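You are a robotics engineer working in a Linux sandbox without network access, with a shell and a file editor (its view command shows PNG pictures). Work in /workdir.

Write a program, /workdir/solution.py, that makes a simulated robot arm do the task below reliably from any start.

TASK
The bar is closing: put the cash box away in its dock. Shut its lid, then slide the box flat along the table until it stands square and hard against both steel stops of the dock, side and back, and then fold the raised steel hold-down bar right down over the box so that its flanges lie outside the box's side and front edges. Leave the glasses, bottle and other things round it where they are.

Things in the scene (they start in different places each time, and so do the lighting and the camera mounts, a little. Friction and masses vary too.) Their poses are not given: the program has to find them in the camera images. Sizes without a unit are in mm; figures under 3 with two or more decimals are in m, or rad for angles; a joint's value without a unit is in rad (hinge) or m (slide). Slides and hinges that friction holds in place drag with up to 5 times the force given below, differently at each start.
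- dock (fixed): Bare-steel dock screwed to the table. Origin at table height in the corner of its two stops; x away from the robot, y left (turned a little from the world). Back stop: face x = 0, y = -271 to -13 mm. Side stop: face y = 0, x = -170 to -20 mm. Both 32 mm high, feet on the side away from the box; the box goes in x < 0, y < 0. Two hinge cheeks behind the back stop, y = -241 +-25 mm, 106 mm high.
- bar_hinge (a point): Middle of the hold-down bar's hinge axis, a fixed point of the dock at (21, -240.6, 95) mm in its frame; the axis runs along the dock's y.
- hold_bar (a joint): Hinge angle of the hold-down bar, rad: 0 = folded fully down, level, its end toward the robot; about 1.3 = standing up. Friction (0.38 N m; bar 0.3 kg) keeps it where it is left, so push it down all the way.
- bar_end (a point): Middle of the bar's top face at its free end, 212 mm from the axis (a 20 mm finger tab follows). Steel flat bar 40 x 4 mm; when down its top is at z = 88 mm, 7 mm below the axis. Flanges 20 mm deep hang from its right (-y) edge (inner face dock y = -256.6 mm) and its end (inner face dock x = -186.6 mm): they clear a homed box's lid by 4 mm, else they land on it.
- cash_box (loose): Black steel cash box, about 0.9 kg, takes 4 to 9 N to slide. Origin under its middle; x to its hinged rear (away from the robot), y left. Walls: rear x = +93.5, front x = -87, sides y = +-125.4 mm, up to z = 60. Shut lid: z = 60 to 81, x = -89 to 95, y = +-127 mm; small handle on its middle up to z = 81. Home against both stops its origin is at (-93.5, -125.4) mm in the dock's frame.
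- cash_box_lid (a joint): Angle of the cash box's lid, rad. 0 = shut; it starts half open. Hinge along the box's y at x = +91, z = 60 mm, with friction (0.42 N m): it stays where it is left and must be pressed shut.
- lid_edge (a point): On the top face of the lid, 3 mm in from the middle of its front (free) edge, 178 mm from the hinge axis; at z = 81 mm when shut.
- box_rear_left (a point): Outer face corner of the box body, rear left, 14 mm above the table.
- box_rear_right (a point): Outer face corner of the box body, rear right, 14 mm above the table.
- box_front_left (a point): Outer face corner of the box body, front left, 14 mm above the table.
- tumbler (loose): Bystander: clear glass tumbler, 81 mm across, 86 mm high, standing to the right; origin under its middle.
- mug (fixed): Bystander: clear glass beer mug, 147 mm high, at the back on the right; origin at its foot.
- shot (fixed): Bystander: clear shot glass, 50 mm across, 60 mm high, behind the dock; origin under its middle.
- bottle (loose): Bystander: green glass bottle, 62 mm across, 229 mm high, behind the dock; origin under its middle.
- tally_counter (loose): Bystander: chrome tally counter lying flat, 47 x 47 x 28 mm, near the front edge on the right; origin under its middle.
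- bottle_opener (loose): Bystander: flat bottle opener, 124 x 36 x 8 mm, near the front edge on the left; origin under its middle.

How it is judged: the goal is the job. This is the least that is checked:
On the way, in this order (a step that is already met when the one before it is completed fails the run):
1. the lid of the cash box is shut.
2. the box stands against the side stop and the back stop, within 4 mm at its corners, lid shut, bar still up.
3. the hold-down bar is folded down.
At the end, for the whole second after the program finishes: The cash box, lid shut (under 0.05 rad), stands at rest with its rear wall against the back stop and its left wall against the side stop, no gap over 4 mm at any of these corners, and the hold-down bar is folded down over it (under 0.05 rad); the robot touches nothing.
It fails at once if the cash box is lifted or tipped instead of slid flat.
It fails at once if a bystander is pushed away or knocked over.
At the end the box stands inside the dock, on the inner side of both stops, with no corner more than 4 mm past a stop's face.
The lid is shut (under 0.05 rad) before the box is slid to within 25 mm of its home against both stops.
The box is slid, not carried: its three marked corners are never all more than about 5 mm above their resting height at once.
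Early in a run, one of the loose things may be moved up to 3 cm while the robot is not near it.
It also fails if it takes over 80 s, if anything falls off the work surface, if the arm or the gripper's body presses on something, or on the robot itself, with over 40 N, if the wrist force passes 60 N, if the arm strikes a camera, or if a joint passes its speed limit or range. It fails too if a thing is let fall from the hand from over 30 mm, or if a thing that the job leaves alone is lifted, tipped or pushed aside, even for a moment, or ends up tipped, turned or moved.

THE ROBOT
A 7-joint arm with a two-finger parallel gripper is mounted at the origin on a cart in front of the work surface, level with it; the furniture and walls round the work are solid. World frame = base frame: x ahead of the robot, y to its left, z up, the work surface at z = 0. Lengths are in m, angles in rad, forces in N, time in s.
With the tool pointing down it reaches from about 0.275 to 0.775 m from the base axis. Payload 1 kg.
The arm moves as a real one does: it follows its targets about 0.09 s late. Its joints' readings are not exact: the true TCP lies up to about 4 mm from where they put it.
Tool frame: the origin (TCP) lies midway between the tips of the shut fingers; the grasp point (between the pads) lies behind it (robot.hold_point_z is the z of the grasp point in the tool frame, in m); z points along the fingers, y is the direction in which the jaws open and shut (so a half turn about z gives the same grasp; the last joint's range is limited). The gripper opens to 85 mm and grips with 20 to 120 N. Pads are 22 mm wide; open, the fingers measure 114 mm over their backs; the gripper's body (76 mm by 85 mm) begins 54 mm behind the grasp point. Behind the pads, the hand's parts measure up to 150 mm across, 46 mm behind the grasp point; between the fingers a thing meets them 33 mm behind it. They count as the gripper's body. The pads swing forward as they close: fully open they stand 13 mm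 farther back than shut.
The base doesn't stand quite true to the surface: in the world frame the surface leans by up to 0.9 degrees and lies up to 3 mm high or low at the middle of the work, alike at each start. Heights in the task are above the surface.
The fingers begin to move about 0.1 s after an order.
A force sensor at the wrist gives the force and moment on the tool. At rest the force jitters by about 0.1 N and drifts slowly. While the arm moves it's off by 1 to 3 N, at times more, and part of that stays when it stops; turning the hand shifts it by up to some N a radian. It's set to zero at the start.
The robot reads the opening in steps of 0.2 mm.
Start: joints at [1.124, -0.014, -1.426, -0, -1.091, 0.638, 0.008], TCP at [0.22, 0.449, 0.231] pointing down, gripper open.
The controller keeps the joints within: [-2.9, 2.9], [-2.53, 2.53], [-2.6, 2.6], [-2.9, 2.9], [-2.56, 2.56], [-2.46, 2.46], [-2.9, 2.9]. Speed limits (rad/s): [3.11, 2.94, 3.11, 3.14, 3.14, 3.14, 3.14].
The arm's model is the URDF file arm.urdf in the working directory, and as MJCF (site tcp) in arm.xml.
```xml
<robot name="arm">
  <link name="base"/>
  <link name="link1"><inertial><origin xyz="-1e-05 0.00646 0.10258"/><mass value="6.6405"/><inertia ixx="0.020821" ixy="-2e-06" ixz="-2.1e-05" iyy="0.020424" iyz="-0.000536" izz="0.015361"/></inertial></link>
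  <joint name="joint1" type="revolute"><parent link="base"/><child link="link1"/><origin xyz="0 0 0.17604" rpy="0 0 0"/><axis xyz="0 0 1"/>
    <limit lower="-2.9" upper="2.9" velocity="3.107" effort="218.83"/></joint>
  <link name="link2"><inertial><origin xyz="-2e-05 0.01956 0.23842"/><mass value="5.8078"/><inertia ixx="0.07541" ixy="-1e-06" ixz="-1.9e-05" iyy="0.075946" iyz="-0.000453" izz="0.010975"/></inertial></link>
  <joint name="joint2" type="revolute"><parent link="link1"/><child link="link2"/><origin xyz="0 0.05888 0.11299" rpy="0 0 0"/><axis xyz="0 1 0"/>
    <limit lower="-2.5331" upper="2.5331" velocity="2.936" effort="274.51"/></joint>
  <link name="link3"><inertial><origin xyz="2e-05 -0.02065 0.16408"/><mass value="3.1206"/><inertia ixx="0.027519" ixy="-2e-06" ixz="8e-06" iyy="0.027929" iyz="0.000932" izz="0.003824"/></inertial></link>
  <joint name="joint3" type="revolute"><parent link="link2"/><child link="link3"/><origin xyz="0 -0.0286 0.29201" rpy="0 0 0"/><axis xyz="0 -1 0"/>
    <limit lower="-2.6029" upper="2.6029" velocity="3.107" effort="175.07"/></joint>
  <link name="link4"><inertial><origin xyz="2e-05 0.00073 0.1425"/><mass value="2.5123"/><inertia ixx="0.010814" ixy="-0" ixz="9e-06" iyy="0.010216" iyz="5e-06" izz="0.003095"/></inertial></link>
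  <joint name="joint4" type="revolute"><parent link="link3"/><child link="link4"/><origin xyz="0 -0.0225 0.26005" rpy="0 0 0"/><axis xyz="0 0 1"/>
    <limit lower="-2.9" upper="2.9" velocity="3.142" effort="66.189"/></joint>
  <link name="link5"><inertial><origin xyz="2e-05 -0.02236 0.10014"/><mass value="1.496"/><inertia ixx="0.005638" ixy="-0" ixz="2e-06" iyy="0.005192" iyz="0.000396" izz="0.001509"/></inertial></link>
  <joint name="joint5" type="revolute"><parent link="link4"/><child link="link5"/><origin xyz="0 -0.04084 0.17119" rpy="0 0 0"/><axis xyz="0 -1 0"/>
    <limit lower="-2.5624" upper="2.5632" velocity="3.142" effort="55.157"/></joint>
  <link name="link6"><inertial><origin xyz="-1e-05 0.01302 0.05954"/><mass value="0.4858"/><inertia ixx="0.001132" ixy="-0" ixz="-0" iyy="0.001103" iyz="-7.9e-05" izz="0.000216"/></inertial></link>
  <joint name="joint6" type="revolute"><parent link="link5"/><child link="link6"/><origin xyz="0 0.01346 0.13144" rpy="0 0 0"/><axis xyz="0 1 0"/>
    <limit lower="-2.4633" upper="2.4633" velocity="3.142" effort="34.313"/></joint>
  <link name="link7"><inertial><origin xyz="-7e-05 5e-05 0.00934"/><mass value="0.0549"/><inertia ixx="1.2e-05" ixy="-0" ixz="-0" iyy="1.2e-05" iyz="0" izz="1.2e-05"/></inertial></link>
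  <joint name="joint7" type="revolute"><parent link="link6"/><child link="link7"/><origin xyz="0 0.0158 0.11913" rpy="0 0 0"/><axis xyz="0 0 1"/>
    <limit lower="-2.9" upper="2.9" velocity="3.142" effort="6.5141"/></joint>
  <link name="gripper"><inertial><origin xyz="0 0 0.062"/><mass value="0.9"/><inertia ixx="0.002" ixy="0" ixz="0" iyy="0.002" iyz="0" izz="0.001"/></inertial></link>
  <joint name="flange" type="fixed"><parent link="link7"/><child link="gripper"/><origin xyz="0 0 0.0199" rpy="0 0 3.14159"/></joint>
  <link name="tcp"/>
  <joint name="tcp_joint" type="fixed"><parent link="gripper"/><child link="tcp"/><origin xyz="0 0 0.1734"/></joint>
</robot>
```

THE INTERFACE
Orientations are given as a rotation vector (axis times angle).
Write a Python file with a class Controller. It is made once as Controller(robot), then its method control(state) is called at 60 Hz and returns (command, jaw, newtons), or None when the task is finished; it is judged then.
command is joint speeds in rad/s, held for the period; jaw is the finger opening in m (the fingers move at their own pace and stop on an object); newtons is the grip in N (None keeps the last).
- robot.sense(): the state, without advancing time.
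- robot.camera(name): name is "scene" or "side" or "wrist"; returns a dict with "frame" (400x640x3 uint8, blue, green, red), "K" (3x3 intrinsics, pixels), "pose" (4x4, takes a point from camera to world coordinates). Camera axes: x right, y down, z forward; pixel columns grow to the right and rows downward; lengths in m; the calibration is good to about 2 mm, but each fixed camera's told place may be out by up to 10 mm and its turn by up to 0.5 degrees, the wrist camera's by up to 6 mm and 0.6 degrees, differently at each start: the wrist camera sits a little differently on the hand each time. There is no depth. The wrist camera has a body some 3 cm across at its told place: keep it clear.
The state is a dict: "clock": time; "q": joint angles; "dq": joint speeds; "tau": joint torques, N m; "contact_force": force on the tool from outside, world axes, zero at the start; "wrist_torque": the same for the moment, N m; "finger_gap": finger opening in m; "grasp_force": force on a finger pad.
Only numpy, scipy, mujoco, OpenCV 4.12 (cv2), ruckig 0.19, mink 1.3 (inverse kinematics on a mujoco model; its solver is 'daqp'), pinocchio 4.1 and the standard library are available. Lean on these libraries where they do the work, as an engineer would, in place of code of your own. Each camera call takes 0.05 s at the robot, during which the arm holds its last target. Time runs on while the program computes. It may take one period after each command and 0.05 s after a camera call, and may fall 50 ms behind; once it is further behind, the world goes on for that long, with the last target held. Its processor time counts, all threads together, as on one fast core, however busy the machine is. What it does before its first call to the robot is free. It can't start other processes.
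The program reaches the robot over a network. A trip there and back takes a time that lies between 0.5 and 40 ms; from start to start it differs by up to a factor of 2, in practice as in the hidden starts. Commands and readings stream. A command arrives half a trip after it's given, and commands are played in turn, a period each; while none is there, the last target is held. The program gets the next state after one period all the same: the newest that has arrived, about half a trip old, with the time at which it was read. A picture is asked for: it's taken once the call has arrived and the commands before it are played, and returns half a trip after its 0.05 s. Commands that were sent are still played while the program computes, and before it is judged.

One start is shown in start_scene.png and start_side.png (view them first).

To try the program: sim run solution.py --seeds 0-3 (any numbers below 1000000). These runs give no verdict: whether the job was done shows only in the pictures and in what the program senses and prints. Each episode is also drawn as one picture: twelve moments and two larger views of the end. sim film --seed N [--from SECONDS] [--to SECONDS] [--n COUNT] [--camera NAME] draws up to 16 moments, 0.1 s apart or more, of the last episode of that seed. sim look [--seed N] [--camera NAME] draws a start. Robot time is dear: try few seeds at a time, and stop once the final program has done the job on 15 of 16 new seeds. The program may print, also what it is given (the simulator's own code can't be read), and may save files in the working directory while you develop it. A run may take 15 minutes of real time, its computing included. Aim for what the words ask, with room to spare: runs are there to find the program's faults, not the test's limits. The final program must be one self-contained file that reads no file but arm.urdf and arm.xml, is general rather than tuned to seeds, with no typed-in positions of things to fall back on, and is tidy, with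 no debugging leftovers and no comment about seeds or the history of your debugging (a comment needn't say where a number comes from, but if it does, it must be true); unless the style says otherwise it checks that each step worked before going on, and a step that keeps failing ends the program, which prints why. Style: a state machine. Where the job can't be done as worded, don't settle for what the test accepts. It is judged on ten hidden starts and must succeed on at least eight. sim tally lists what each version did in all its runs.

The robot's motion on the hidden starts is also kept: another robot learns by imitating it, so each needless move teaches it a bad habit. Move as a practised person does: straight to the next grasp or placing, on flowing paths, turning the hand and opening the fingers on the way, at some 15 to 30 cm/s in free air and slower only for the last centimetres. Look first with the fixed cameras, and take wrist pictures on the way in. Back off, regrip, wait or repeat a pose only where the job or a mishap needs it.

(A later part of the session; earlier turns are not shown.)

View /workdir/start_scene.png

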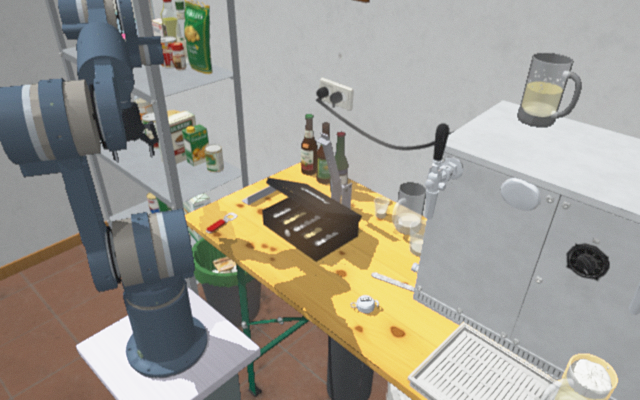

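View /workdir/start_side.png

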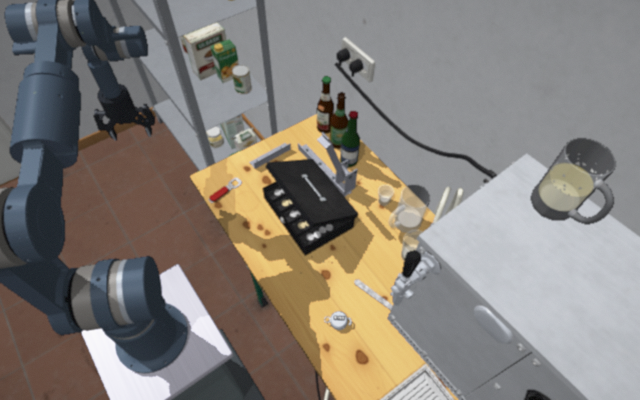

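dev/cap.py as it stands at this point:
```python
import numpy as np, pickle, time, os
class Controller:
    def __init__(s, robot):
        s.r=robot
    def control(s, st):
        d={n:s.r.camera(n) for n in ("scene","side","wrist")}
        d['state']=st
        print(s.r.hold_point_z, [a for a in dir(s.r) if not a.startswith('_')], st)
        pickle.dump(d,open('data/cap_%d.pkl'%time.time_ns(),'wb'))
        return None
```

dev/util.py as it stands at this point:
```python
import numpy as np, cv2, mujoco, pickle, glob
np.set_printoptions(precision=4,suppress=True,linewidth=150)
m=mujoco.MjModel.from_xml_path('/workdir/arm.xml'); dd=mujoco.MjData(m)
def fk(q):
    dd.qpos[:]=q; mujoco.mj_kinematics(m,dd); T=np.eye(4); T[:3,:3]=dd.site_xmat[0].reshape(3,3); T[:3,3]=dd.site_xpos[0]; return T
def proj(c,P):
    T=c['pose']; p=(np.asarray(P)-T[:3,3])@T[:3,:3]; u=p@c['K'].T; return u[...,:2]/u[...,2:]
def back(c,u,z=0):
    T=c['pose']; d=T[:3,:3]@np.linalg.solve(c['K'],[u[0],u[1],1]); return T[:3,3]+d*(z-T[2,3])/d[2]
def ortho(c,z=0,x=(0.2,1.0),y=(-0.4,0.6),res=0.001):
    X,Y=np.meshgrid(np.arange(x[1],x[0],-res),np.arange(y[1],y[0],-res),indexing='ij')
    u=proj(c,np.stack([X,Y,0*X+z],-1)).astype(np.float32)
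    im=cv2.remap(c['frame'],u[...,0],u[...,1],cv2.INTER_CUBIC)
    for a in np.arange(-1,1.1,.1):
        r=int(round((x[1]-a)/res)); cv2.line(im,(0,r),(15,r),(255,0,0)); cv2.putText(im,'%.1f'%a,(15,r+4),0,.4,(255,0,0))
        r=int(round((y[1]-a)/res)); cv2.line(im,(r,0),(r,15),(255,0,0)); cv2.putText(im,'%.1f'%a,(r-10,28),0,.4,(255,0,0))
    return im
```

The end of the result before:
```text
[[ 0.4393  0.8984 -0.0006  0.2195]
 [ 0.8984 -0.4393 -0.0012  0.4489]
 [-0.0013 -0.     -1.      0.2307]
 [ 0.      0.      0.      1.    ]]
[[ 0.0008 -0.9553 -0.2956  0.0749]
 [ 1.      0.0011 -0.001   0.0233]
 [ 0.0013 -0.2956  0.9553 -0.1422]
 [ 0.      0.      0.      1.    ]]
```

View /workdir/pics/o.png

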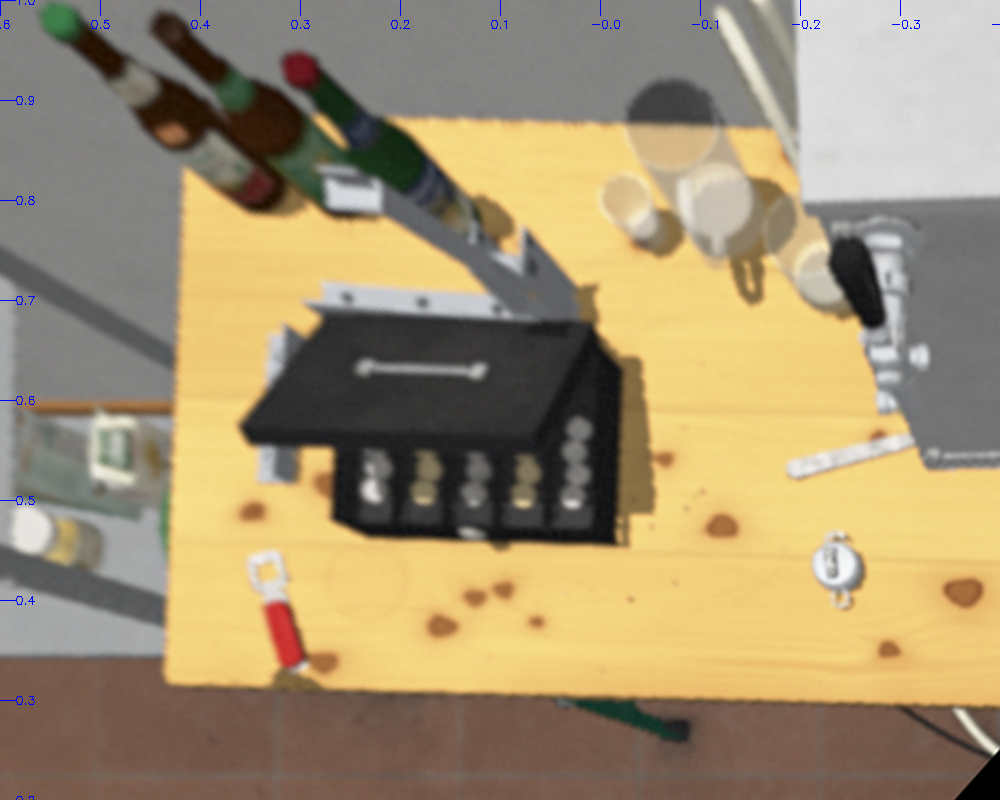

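```bash
cd /workdir; sed -i '/print(/d' dev/cap.py; sim run dev/cap.py --seeds 2-13 | grep -c ran; python -c "
import sys;sys.path.insert(0,'dev')
from util import *
f=sorted(glob.glob('data/cap*.pkl'))
ims=[]
for i,a in enumerate(f[:12]):
  d=pickle.load(open(a,'rb'))
  im=ortho(d['side'],x=(0.3,0.85),y=(-0.15,0.45),res=0.0013); cv2.putText(im,str(i),(400,400),0,1,(0,0,255),2); ims.append(im)
cv2.imwrite('pics/o.png',np.vstack([np.hstack(ims[i:i+4]) for i in (0,4,8)]))
ims=[]
for i,a in enumerate(f[:12]):
  d=pickle.load(open(a,'rb'))
  ims.append(cv2.resize(d['scene']['frame'][110:290,190:420],None,fx=2,fy=2,interpolation=cv2.INTER_CUBIC))
cv2.imwrite('pics/o2.png',np.vstack([np.hstack(ims[i:i+4]) for i in (0,4,8)]))
"
```

View /workdir/pics/o.png

View /workdir/pics/o2.png

```text
12
```

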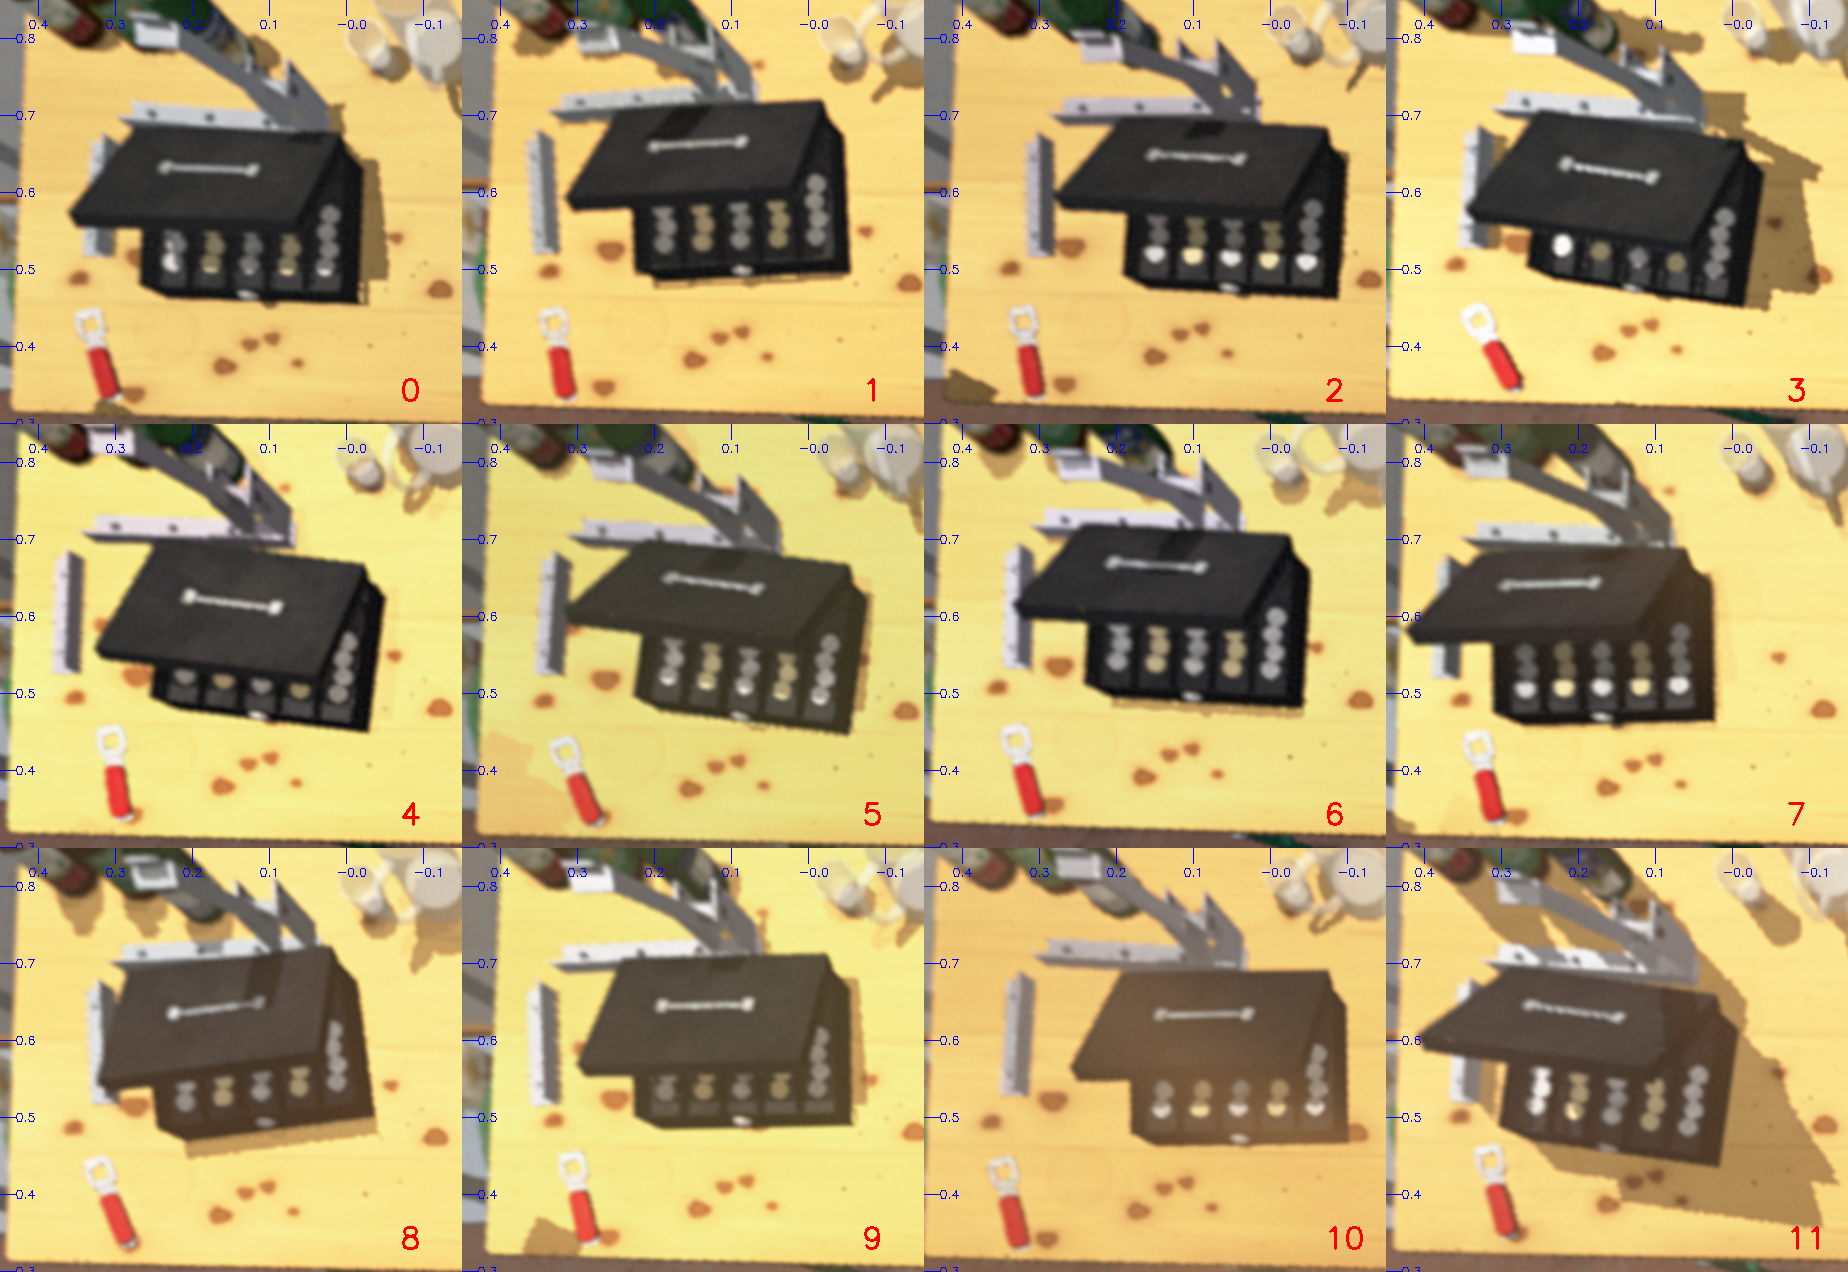

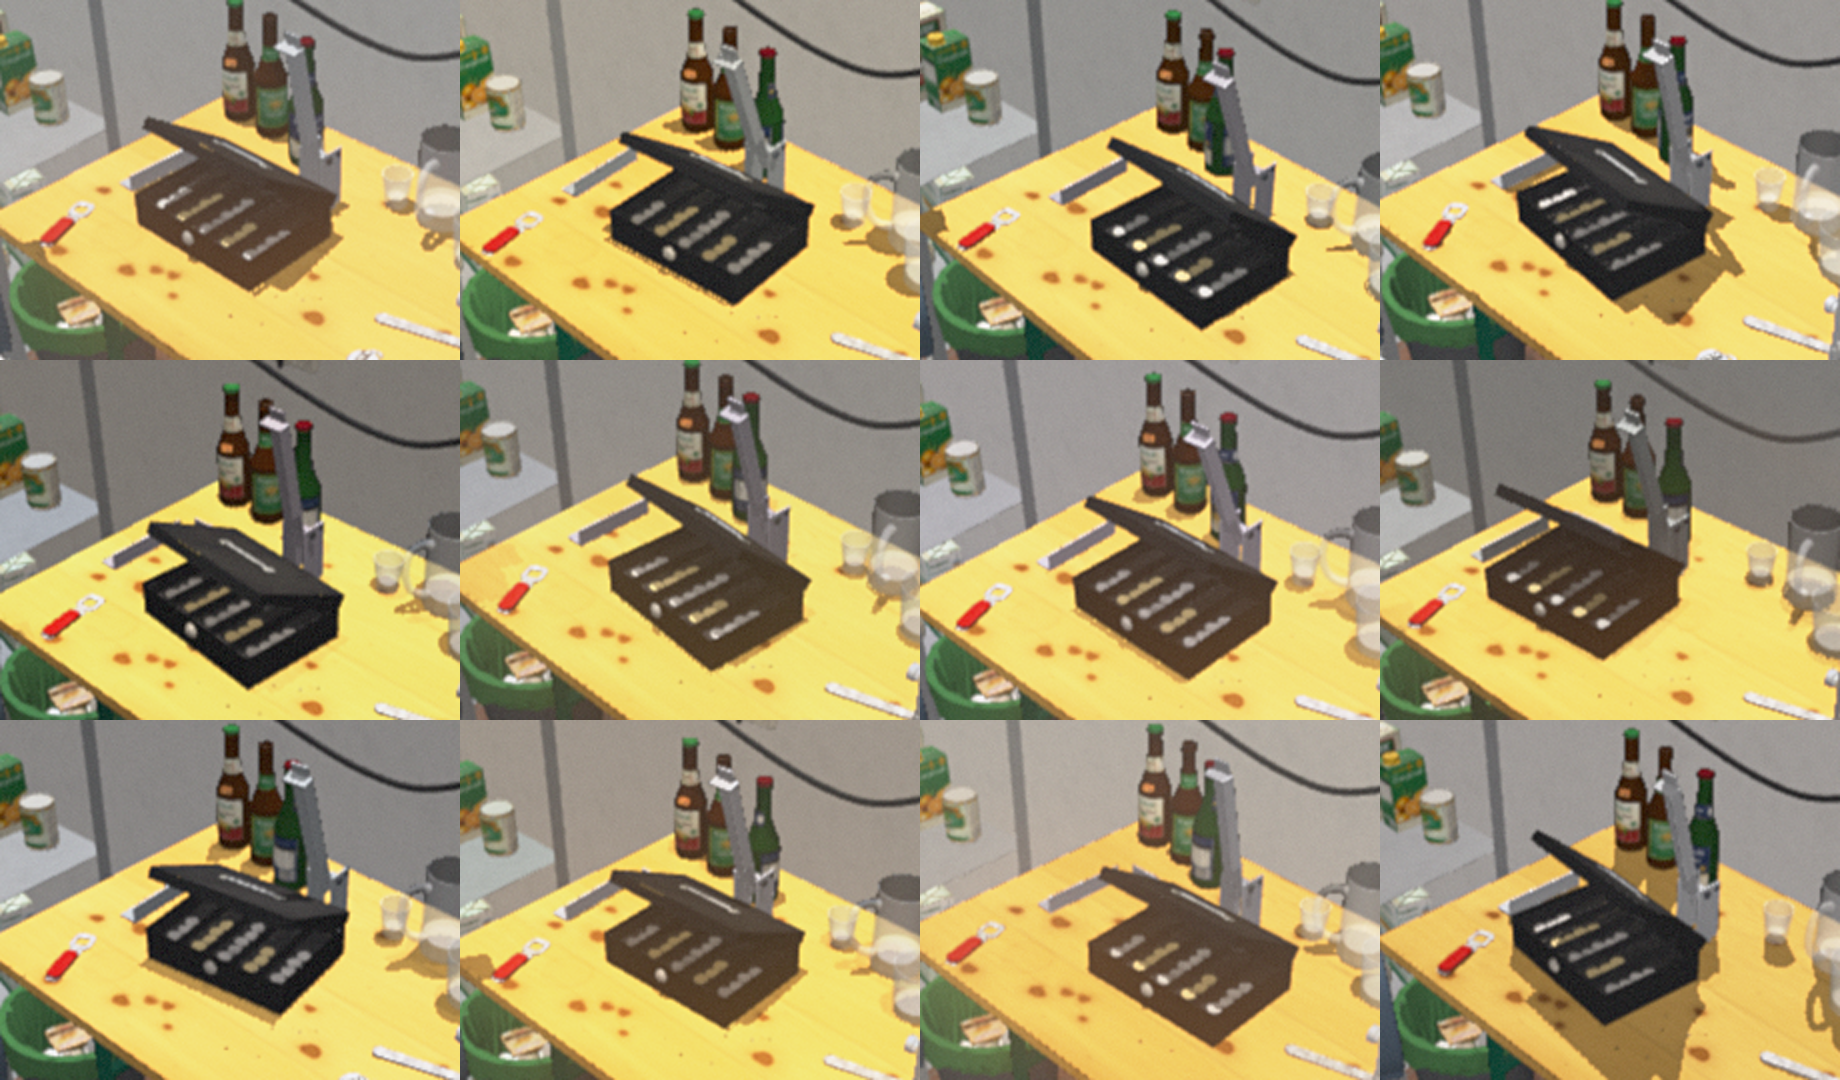

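```bash
cd /workdir; cat > dev/survey.py <<'E'
import numpy as np, pickle, time, mujoco, mink
from scipy.spatial.transform import Rotation as R
class Controller:
    def __init__(s, robot):
        s.m=mujoco.MjModel.from_xml_path('arm.xml'); s.c=mink.Configuration(s.m)
        s.t=mink.FrameTask('tcp','site',1.0,0.5); s.p=mink.PostureTask(s.m,1e-3)
        s.r=robot; s.g=None; s.pics=[]; s.log=[]; s.jaw=0.085
    def go(s,b,T):
        a=s.x.copy(); b=np.array(b); n=int(T*60)
        for i in range(1,n+1):
            u=i/n; s.x=a+(b-a)*(10*u**3-15*u**4+6*u**5)
            yield
    def pic(s,names=('wrist',)):
        for i in range(15): yield
        for n in names:
            c=s.r.camera(n); c['name']=n; c['state']=s.r.sense(); s.pics.append(c)
    def run(s):
        yield from s.pic(('scene','side','wrist'))
        yield from s.go([0.40,0.25,0.30,0.8],1.4); yield from s.pic()
        s.jaw=0
        yield from s.go([0.50,0.14,0.30,0.8],1.0); yield from s.pic(('scene','side','wrist'))
        yield from s.go([0.55,0.27,0.30,0.0],1.0); yield from s.pic()
        yield from s.go([0.63,0.27,0.25,0.0],0.8); yield from s.pic()
        yield from s.go([0.63,0.25,0.39,0.5],1.0)
        yield from s.go([0.65,0.10,0.39,1.5],1.2); yield from s.pic(('scene','side','wrist'))
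        yield from s.go([0.62,0.06,0.39,0.0],1.2); yield from s.pic()
        pickle.dump((s.pics,s.log),open('data/survey.pkl','wb'))
    def control(s, st):
        if s.g is None:
            s.c.update(st['q']); s.p.set_target(st['q']); T=s.c.get_transform_frame_to_world('tcp','site').as_matrix()
            s.x=np.r_[T[:3,3],np.arctan2(T[1,0],T[0,0])]; s.g=s.run()
        try: next(s.g)
        except StopIteration: return None
        T=np.eye(4); T[:3,3]=s.x[:3]; T[:3,:3]=R.from_euler('xz',[np.pi,s.x[3]]).as_matrix()
        s.t.set_target(mink.SE3.from_matrix(T))
        v=mink.solve_ik(s.c,[s.t,s.p],1/60,'daqp',1e-4); s.c.integrate_inplace(v,1/60)
        s.log.append((dict(st),s.c.q.copy(),s.x.copy()))
        return v,s.jaw,40
E
sim run dev/survey.py --seeds 2; python -c "
import sys;sys.path.insert(0,'dev')
from util import *
P,L=pickle.load(open('data/survey.pkl','rb'))
W=[p['frame'] for p in P if p['name']=='wrist'][1:]
cv2.imwrite('pics/o.png',cv2.resize(np.vstack([np.hstack(W[i:i+2]) for i in (0,2,4)]),None,fx=1.4,fy=1.4,interpolation=cv2.INTER_CUBIC))
W=[p['frame'] for p in P if p['name']!='wrist'][2:]
cv2.imwrite('pics/o2.png',np.vstack([np.hstack(W[i:i+2]) for i in (0,2)]))
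for s,q,x in L[::12]: print('%.3f'%s['clock'],x,fk(s['q'])[:3,3]-x[:3],s['contact_force'],'%.4f'%s['finger_gap'],q)
"
```

View /workdir/pics/o.png

View /workdir/pics/o2.png

```text
seed 2: ran (11.32 s)
  peaks (forces smoothed over 0.04 s; joint_speed as a share of its limit): {'wrist_N': 0.94, 'joint_speed': 0.67}
seed 2 drawn, picture: /workdir/pics/film_15_2.png
1 run
0.000 [0.2195 0.4489 0.2307 1.116 ] [0. 0. 0.] [0. 0. 0.] 0.0855 [ 1.1237 -0.0151 -1.4281  0.     -1.0915  0.6371  0.0076]
0.200 [0.2195 0.4489 0.2307 1.116 ] [0. 0. 0.] [-0.0534 -0.1161 -0.1389] 0.0849 [ 1.1237 -0.0151 -1.4281  0.     -1.0915  0.6371  0.0076]
0.558 [0.222  0.4461 0.2317 1.1116] [-0.0024  0.003  -0.0008] [-0.1365  0.0518 -0.02  ] 0.0849 [ 1.1167 -0.0193 -1.43   -0.     -1.0939  0.6371  0.0051]
0.758 [0.2405 0.4257 0.2388 1.0792] [-0.0118  0.0156 -0.0023] [-0.4966  0.3372 -0.0941] 0.0849 [ 1.0644 -0.0474 -1.441  -0.     -1.1099  0.6382 -0.0148]
0.958 [0.2783 0.3841 0.2533 1.0131] [-0.0204  0.0258 -0.0065] [-0.734   0.3757  0.8709] 0.0849 [ 0.9519 -0.0908 -1.4495 -0.     -1.1364  0.6464 -0.0612]
1.158 [0.3258 0.3318 0.2715 0.93  ] [-0.0238  0.0289 -0.009 ] [-0.6792 -0.4488  0.4623] 0.0849 [ 0.8028 -0.1165 -1.434  -0.     -1.1563  0.6678 -0.1272]
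1.358 [0.3682 0.285  0.2878 0.8556] [-0.02    0.0226 -0.0092] [-0.1133 -0.8952 -1.9223] 0.0849 [ 0.6668 -0.1113 -1.3957 -0.     -1.1603  0.6968 -0.1888]
1.558 [0.3936 0.2571 0.2975 0.8112] [-0.01    0.0111 -0.0011] [ 0.3754  0.1784 -0.2128] 0.0849 [ 0.5867 -0.0957 -1.3622 -0.     -1.1564  0.7187 -0.2246]
1.758 [0.4  0.25 0.3  0.8 ] [-0.002   0.0005  0.0015] [ 0.5989 -1.2672 -0.2851] 0.0849 [ 0.5667 -0.0903 -1.3525 -0.     -1.1546  0.7248 -0.2333]
1.958 [0.4  0.25 0.3  0.8 ] [-0.0004 -0.0002  0.0005] [-0.0998  0.0069 -0.1562] 0.0849 [ 0.5667 -0.0903 -1.3525 -0.     -1.1545  0.7249 -0.2333]
2.208 [0.4013 0.2485 0.3    0.8   ] [-0.0013  0.0015  0.0005] [-0.1911 -0.1089  0.0302] 0.0849 [ 0.5626 -0.0893 -1.3517 -0.     -1.154   0.7253 -0.2374]
2.408 [0.4186 0.2296 0.3    0.8   ] [-0.0119  0.0136  0.0007] [-0.9789  1.1105  0.0536] 0.0586 [ 0.5096 -0.0738 -1.3383 -0.     -1.1462  0.7309 -0.2904]
2.608 [0.4531 0.1916 0.3    0.8   ] [-0.019   0.0214  0.0008] [-0.5623  0.539  -0.3216] 0.0277 [ 0.4077 -0.0315 -1.301  -0.     -1.1252  0.7469 -0.3923]
2.808 [0.4858 0.1556 0.3    0.8   ] [-0.0151  0.0168  0.0007] [-0.5994 -0.639  -1.0863] 0.0002 [ 0.3174  0.0216 -1.2528 -0.     -1.0987  0.7685 -0.4826]
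3.008 [0.4995 0.1406 0.3    0.8   ] [-0.0037  0.0042  0.0003] [ 0.0848 -0.9888 -0.1033] 0.0000 [ 0.2816  0.0473 -1.229  -0.     -1.0856  0.7797 -0.5184]
3.208 [0.5  0.14 0.3  0.8 ] [ 0.0002 -0.      0.0003] [ 0.0859 -0.2733 -0.073 ] 0.0000 [ 0.2803  0.0481 -1.2283 -0.     -1.0848  0.7804 -0.5197]
3.558 [0.5001 0.1403 0.3    0.7979] [ 0.0002 -0.0003  0.0003] [ 0.3158 -0.3747  0.1123] 0.0000 [ 0.2809  0.0487 -1.2278 -0.     -1.0842  0.7809 -0.517 ]
3.758 [0.5061 0.1558 0.3    0.7025] [-0.0045 -0.0125  0.0013] [-0.794  -0.8118  0.2837] 0.0000 [ 0.3059  0.0783 -1.1999  0.     -1.0692  0.7942 -0.3966]
3.958 [0.5219 0.1969 0.3    0.4499] [-0.0092 -0.0253  0.0023] [ 0.2055 -0.5965  0.0273] 0.0000 [ 0.3677  0.1622 -1.1181  0.     -1.0269  0.8343 -0.0822]
4.158 [0.5395 0.2427 0.3    0.1679] [-0.0087 -0.0239  0.0021] [-1.8312  0.2904  0.5546] 0.0000 [ 0.4292  0.2651 -1.0132  0.     -0.9737  0.8896  0.2613]
4.358 [0.549  0.2675 0.3    0.0154] [-0.0032 -0.01    0.0014] [-0.7608  0.0268 -0.2808] 0.0000 [ 0.4596  0.3248 -0.9503  0.     -0.9409  0.9257  0.4442]
4.558 [0.55 0.27 0.3  0.  ] [ 0.0005 -0.0004  0.001 ] [0.1958 0.0651 0.3663] 0.0000 [ 0.4626  0.3304 -0.9446 -0.     -0.9358  0.9307  0.4626]
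4.758 [0.55 0.27 0.3  0.  ] [ 0.0006 -0.0003  0.0012] [ 0.1453 -0.3897  0.0819] 0.0000 [ 0.4625  0.3299 -0.9456 -0.     -0.9342  0.9319  0.4625]
5.017 [0.5601 0.27   0.2937 0.    ] [-0.0082  0.0003  0.007 ] [-0.7249 -0.2121 -0.0634] 0.0000 [ 0.4553  0.3566 -0.9295 -0.     -0.9176  0.938   0.4553]
5.217 [0.5931 0.27   0.273  0.    ] [-0.02    0.0022  0.0137] [-0.2891 -0.681  -0.6777] 0.0000 [ 0.433   0.4483 -0.868  -0.     -0.8645  0.9608  0.433 ]
5.417 [0.6234 0.27   0.2541 0.    ] [-0.0145  0.0018  0.0084] [-0.6088  0.6374 -0.2205] 0.0000 [ 0.4143  0.5381 -0.8013 -0.     -0.812   0.9901  0.4143]
5.617 [0.63 0.27 0.25 0.  ] [-0.0017  0.0013 -0.0012] [ 0.3143 -0.3193 -0.311 ] 0.0000 [ 0.4104  0.5581 -0.7862 -0.     -0.7983  0.9989  0.4104]
5.817 [0.63 0.27 0.25 0.  ] [-0.0003  0.0009 -0.001 ] [-0.2168 -0.4336  0.4186] 0.0000 [ 0.4104  0.5575 -0.7874 -0.     -0.7964  1.0003  0.4104]
6.067 [0.63   0.2693 0.255  0.0177] [-0.0001  0.0009 -0.0056] [-0.4057 -0.0608  0.2786] 0.0000 [ 0.4095  0.557  -0.7789 -0.     -0.7952  1.0105  0.3917]
6.267 [0.63   0.2648 0.2866 0.1308] [-0.0016  0.0024 -0.0223] [-0.2319 -1.681  -1.1655] 0.0000 [ 0.4034  0.5604 -0.7153 -0.     -0.7925  1.0733  0.2726]
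6.467 [0.63   0.2575 0.3373 0.3118] [-0.0011  0.0035 -0.0233] [0.6293 0.8105 0.4572] 0.0000 [ 0.3936  0.5806 -0.5969 -0.     -0.7734  1.1907  0.0819]
6.667 [0.63   0.2517 0.3779 0.4566] [-0.0005  0.0024 -0.0113] [-0.7994 -0.9513 -0.4727] 0.0000 [ 0.3858  0.6107 -0.4878 -0.     -0.7354  1.3077 -0.0709]
6.867 [0.63   0.25   0.39   0.4998] [0.     0.0003 0.0041] [ 0.228  -0.095   1.2994] 0.0000 [ 0.3834  0.6193 -0.4587 -0.     -0.7109  1.3527 -0.1164]
7.067 [0.6304 0.2468 0.39   0.5215] [-0.0001  0.0031  0.0054] [-0.382  -0.1325  0.1967] 0.0000 [ 0.3787  0.6119 -0.4704 -0.     -0.703   1.3562 -0.1428]
7.267 [0.6334 0.2244 0.39   0.6705] [-0.002   0.015  -0.0029] [-0.4276 -0.369   0.6884] 0.0000 [ 0.3462  0.5877 -0.5005 -0.     -0.7107  1.3426 -0.3243]
7.467 [0.639  0.1828 0.39   0.948 ] [-0.0022  0.0242 -0.0027] [ 0.4746 -0.0618  0.1054] 0.0000 [ 0.2844  0.5555 -0.5386 -0.     -0.727   1.3204 -0.6636]
7.667 [0.6449 0.1379 0.39   1.2473] [-0.0022  0.023  -0.0021] [0.8207 0.045  0.3646] 0.0000 [ 0.2164  0.5343 -0.5634 -0.     -0.7377  1.3061 -1.0309]
7.867 [0.6489 0.1081 0.39   1.4463] [-0.0008  0.0127 -0.002 ] [-0.8774 -0.9328  0.0171] 0.0000 [ 0.1708  0.5272 -0.572  -0.     -0.7401  1.3023 -1.2754]
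8.067 [0.65   0.1    0.39   1.4998] [ 0.0008  0.0014 -0.0021] [-0.4006 -0.0075  0.818 ] 0.0000 [ 0.1585  0.5259 -0.5739 -0.     -0.7392  1.3025 -1.3413]
8.267 [0.65 0.1  0.39 1.5 ] [ 0.0007 -0.0004 -0.0012] [-0.4106 -0.1223 -0.2601] 0.0000 [ 0.1584  0.5255 -0.5747 -0.     -0.7381  1.3033 -1.3416]
8.617 [0.6498 0.0997 0.39   1.4881] [ 0.0004 -0.0001  0.0006] [ 0.2393 -0.4112 -0.2729] 0.0000 [ 0.158   0.5241 -0.5766 -0.     -0.7379  1.303  -1.3301]
8.817 [0.6464 0.0953 0.39   1.3219] [0.0024 0.004  0.0004] [ 0.2851 -0.2886 -0.1029] 0.0000 [ 0.1521  0.5086 -0.5941 -0.     -0.7473  1.2916 -1.1698]
9.017 [0.6389 0.0851 0.39   0.9428] [0.0044 0.0076 0.0003] [-0.8791 -0.2319  0.1374] 0.0000 [ 0.1384  0.475  -0.6313 -0.     -0.7692  1.266  -0.8045]
9.217 [0.6297 0.0729 0.39   0.4834] [0.0047 0.0079 0.0005] [ 0.9312 -0.1975 -1.3993] 0.0000 [ 0.1212  0.4366 -0.6732 -0.     -0.7949  1.2369 -0.3622]
9.417 [0.6227 0.0636 0.39   0.1341] [0.003  0.0057 0.0008] [-0.3919 -0.0096  0.2652] 0.0000 [ 0.1078  0.409  -0.7025 -0.     -0.8144  1.2156 -0.0263]
9.617 [0.6201 0.0601 0.39   0.0045] [0.0006 0.0024 0.001 ] [-0.4018 -0.5147 -0.1453] 0.0000 [ 0.1028  0.3995 -0.712  -0.     -0.8231  1.2069  0.0982]
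9.817 [0.62 0.06 0.39 0.  ] [-0.0002  0.0011  0.0008] [-0.3554 -0.1996 -0.2415] 0.0000 [ 0.1026  0.3999 -0.711  -0.     -0.8255  1.2052  0.1026]
```

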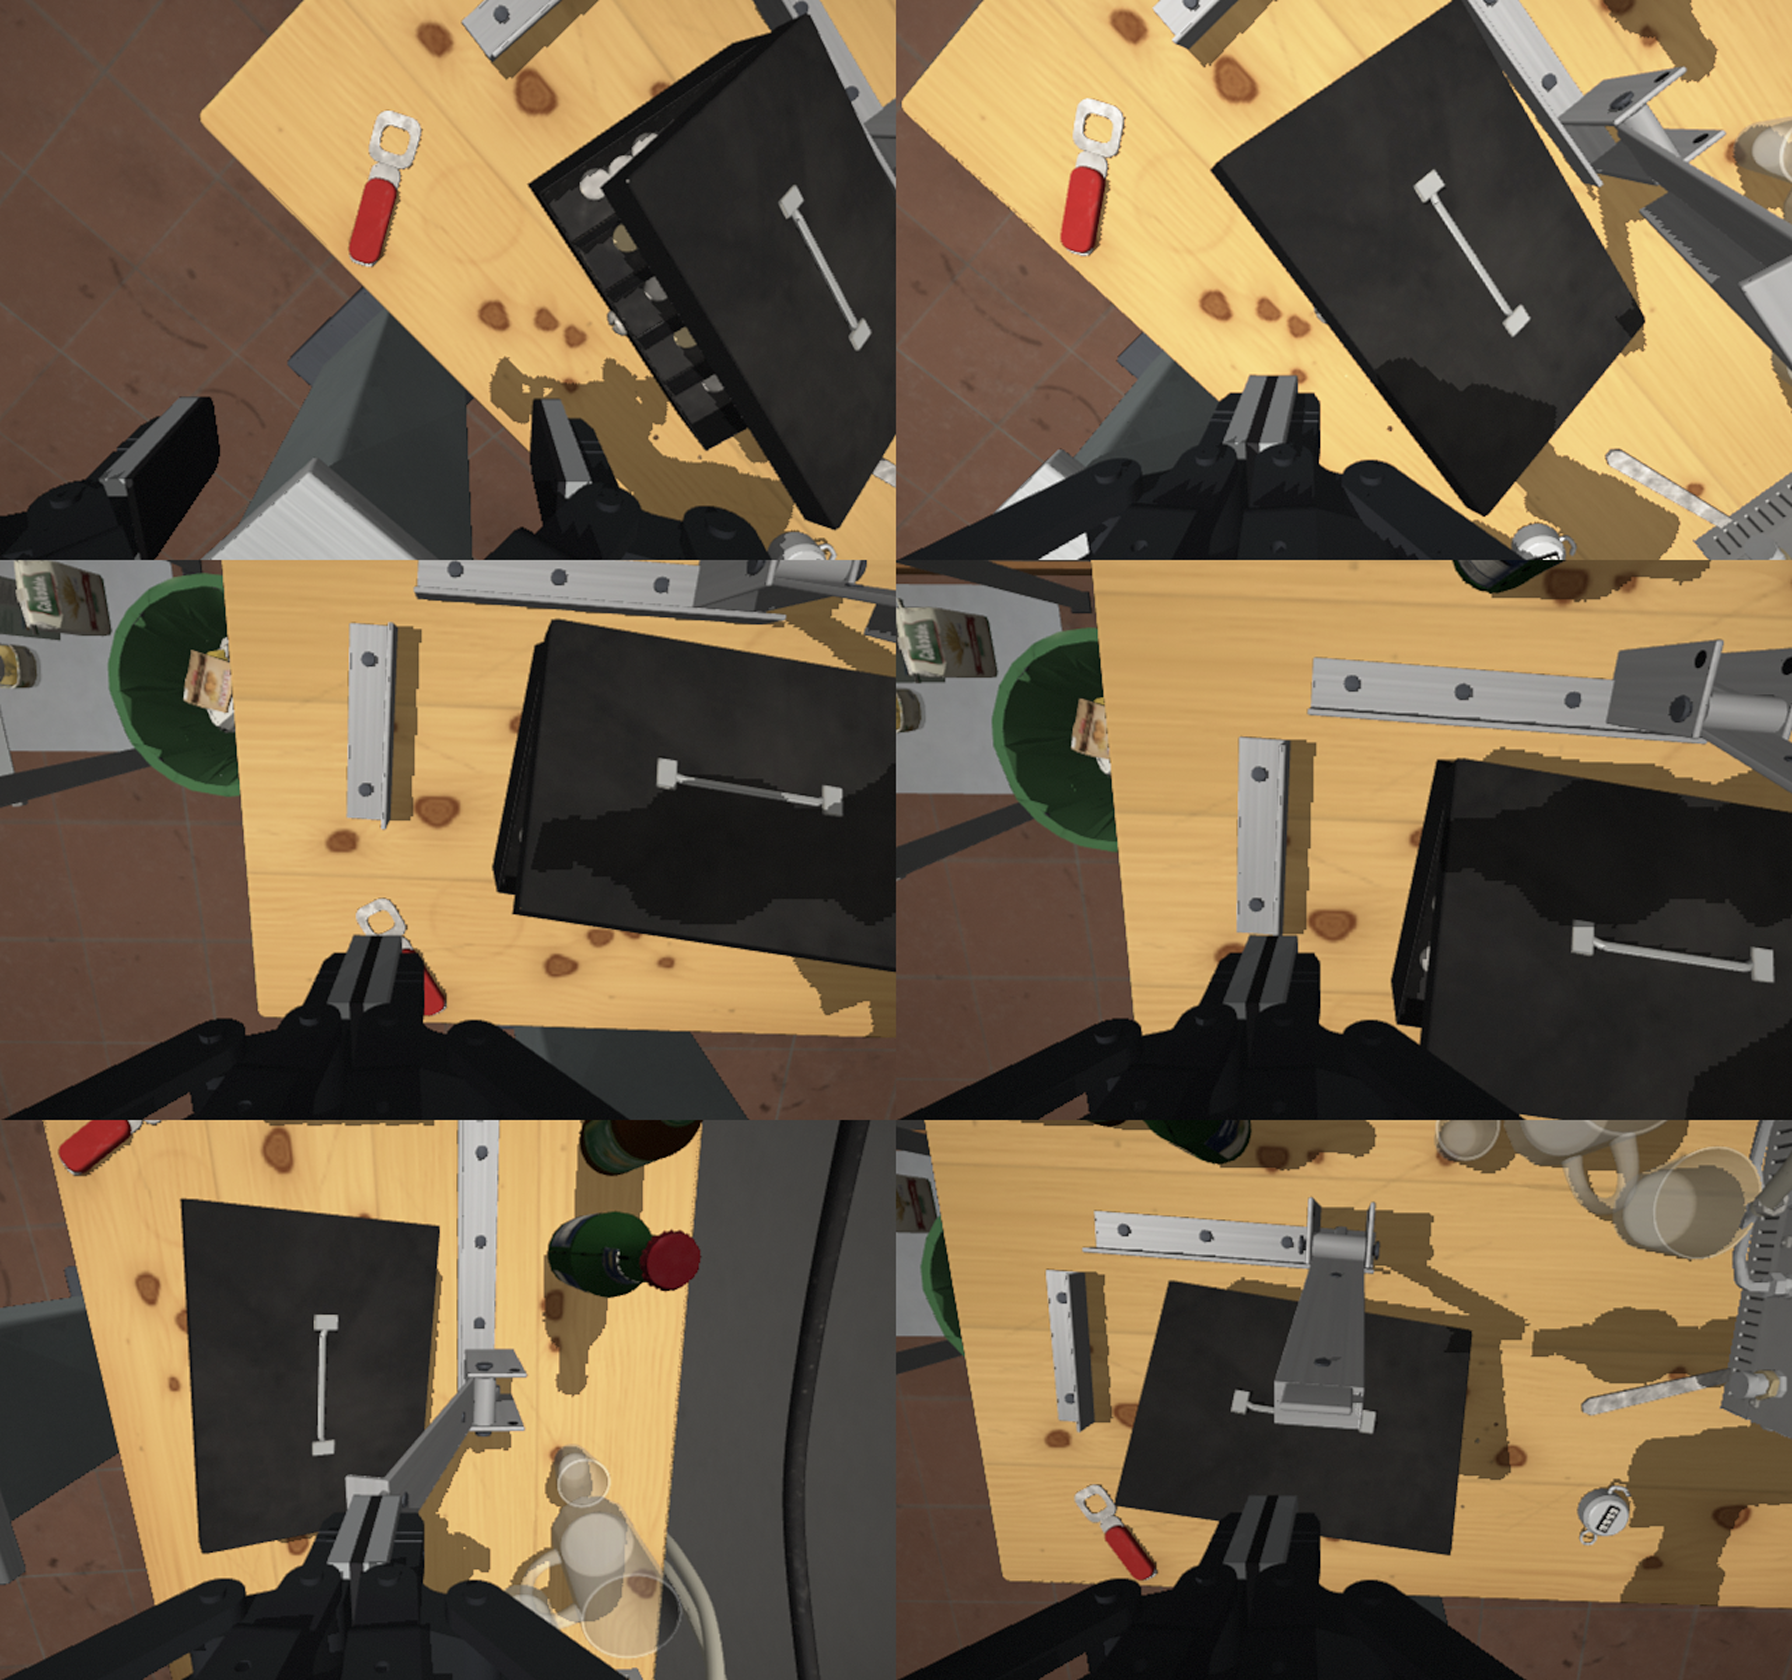

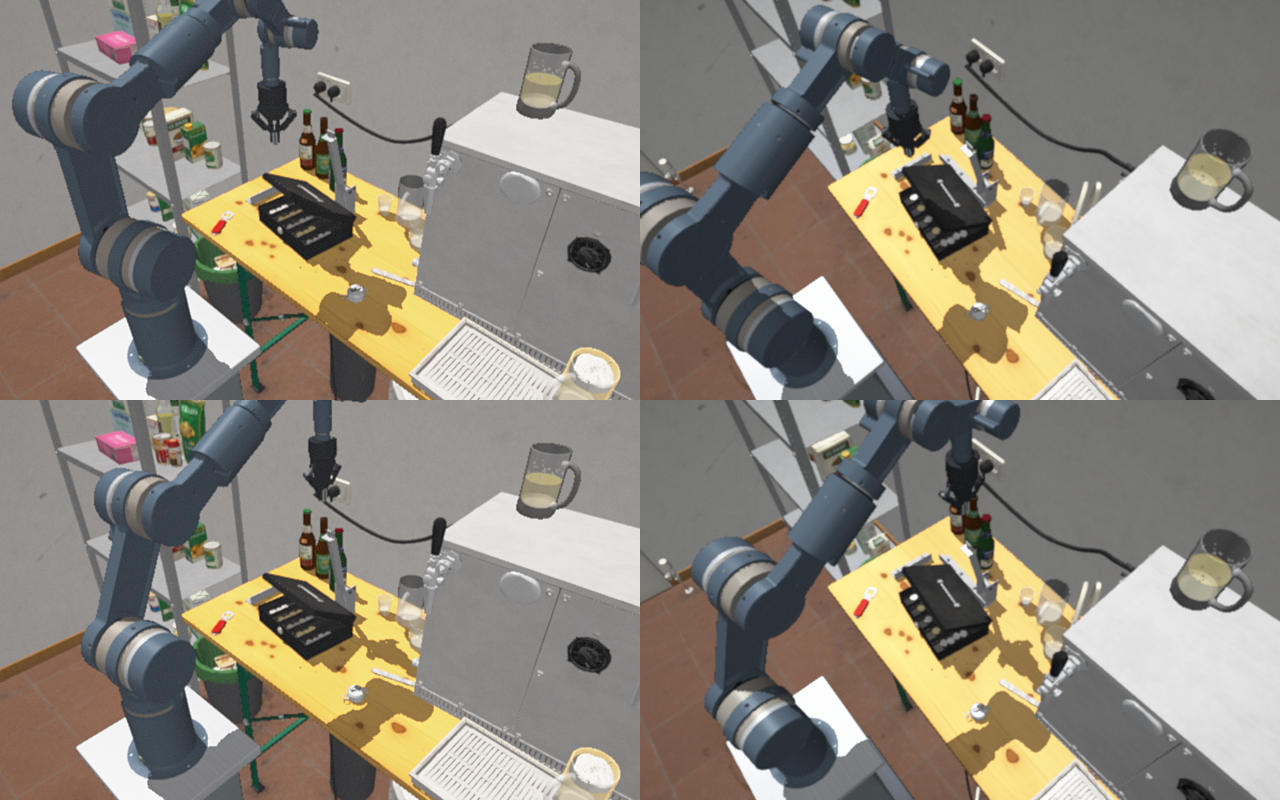

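```bash
cd /workdir; python -c "
import sys;sys.path.insert(0,'dev')
from util import *
P,L=pickle.load(open('data/survey.pkl','rb'))
W=[p['frame'] for p in P if p['name']=='wrist'][1:]
z=lambda a:cv2.resize(a,(800,800),interpolation=cv2.INTER_CUBIC)
S=[p['frame'] for p in P if p['name']=='scene']
cv2.imwrite('pics/o.png',np.vstack([np.hstack([z(W[5][40:240,200:400]),z(W[4][140:340,210:410])]),np.hstack([z(W[1][40:280,400:640]),z(S[0][120:220,290:390])])]))
for p in P:
  if p['name']=='wrist': print((np.linalg.inv(fk(p['state']['q']))@p['pose'])[:3,3])
"
```

View /workdir/pics/o.png

```text
[ 0.0749  0.0233 -0.1422]
[ 0.0748  0.0233 -0.1421]
[ 0.0749  0.0233 -0.1422]
[ 0.0749  0.0233 -0.1421]
[ 0.0748  0.0232 -0.1421]
[ 0.075   0.0234 -0.1421]
[ 0.075   0.0231 -0.1423]
```

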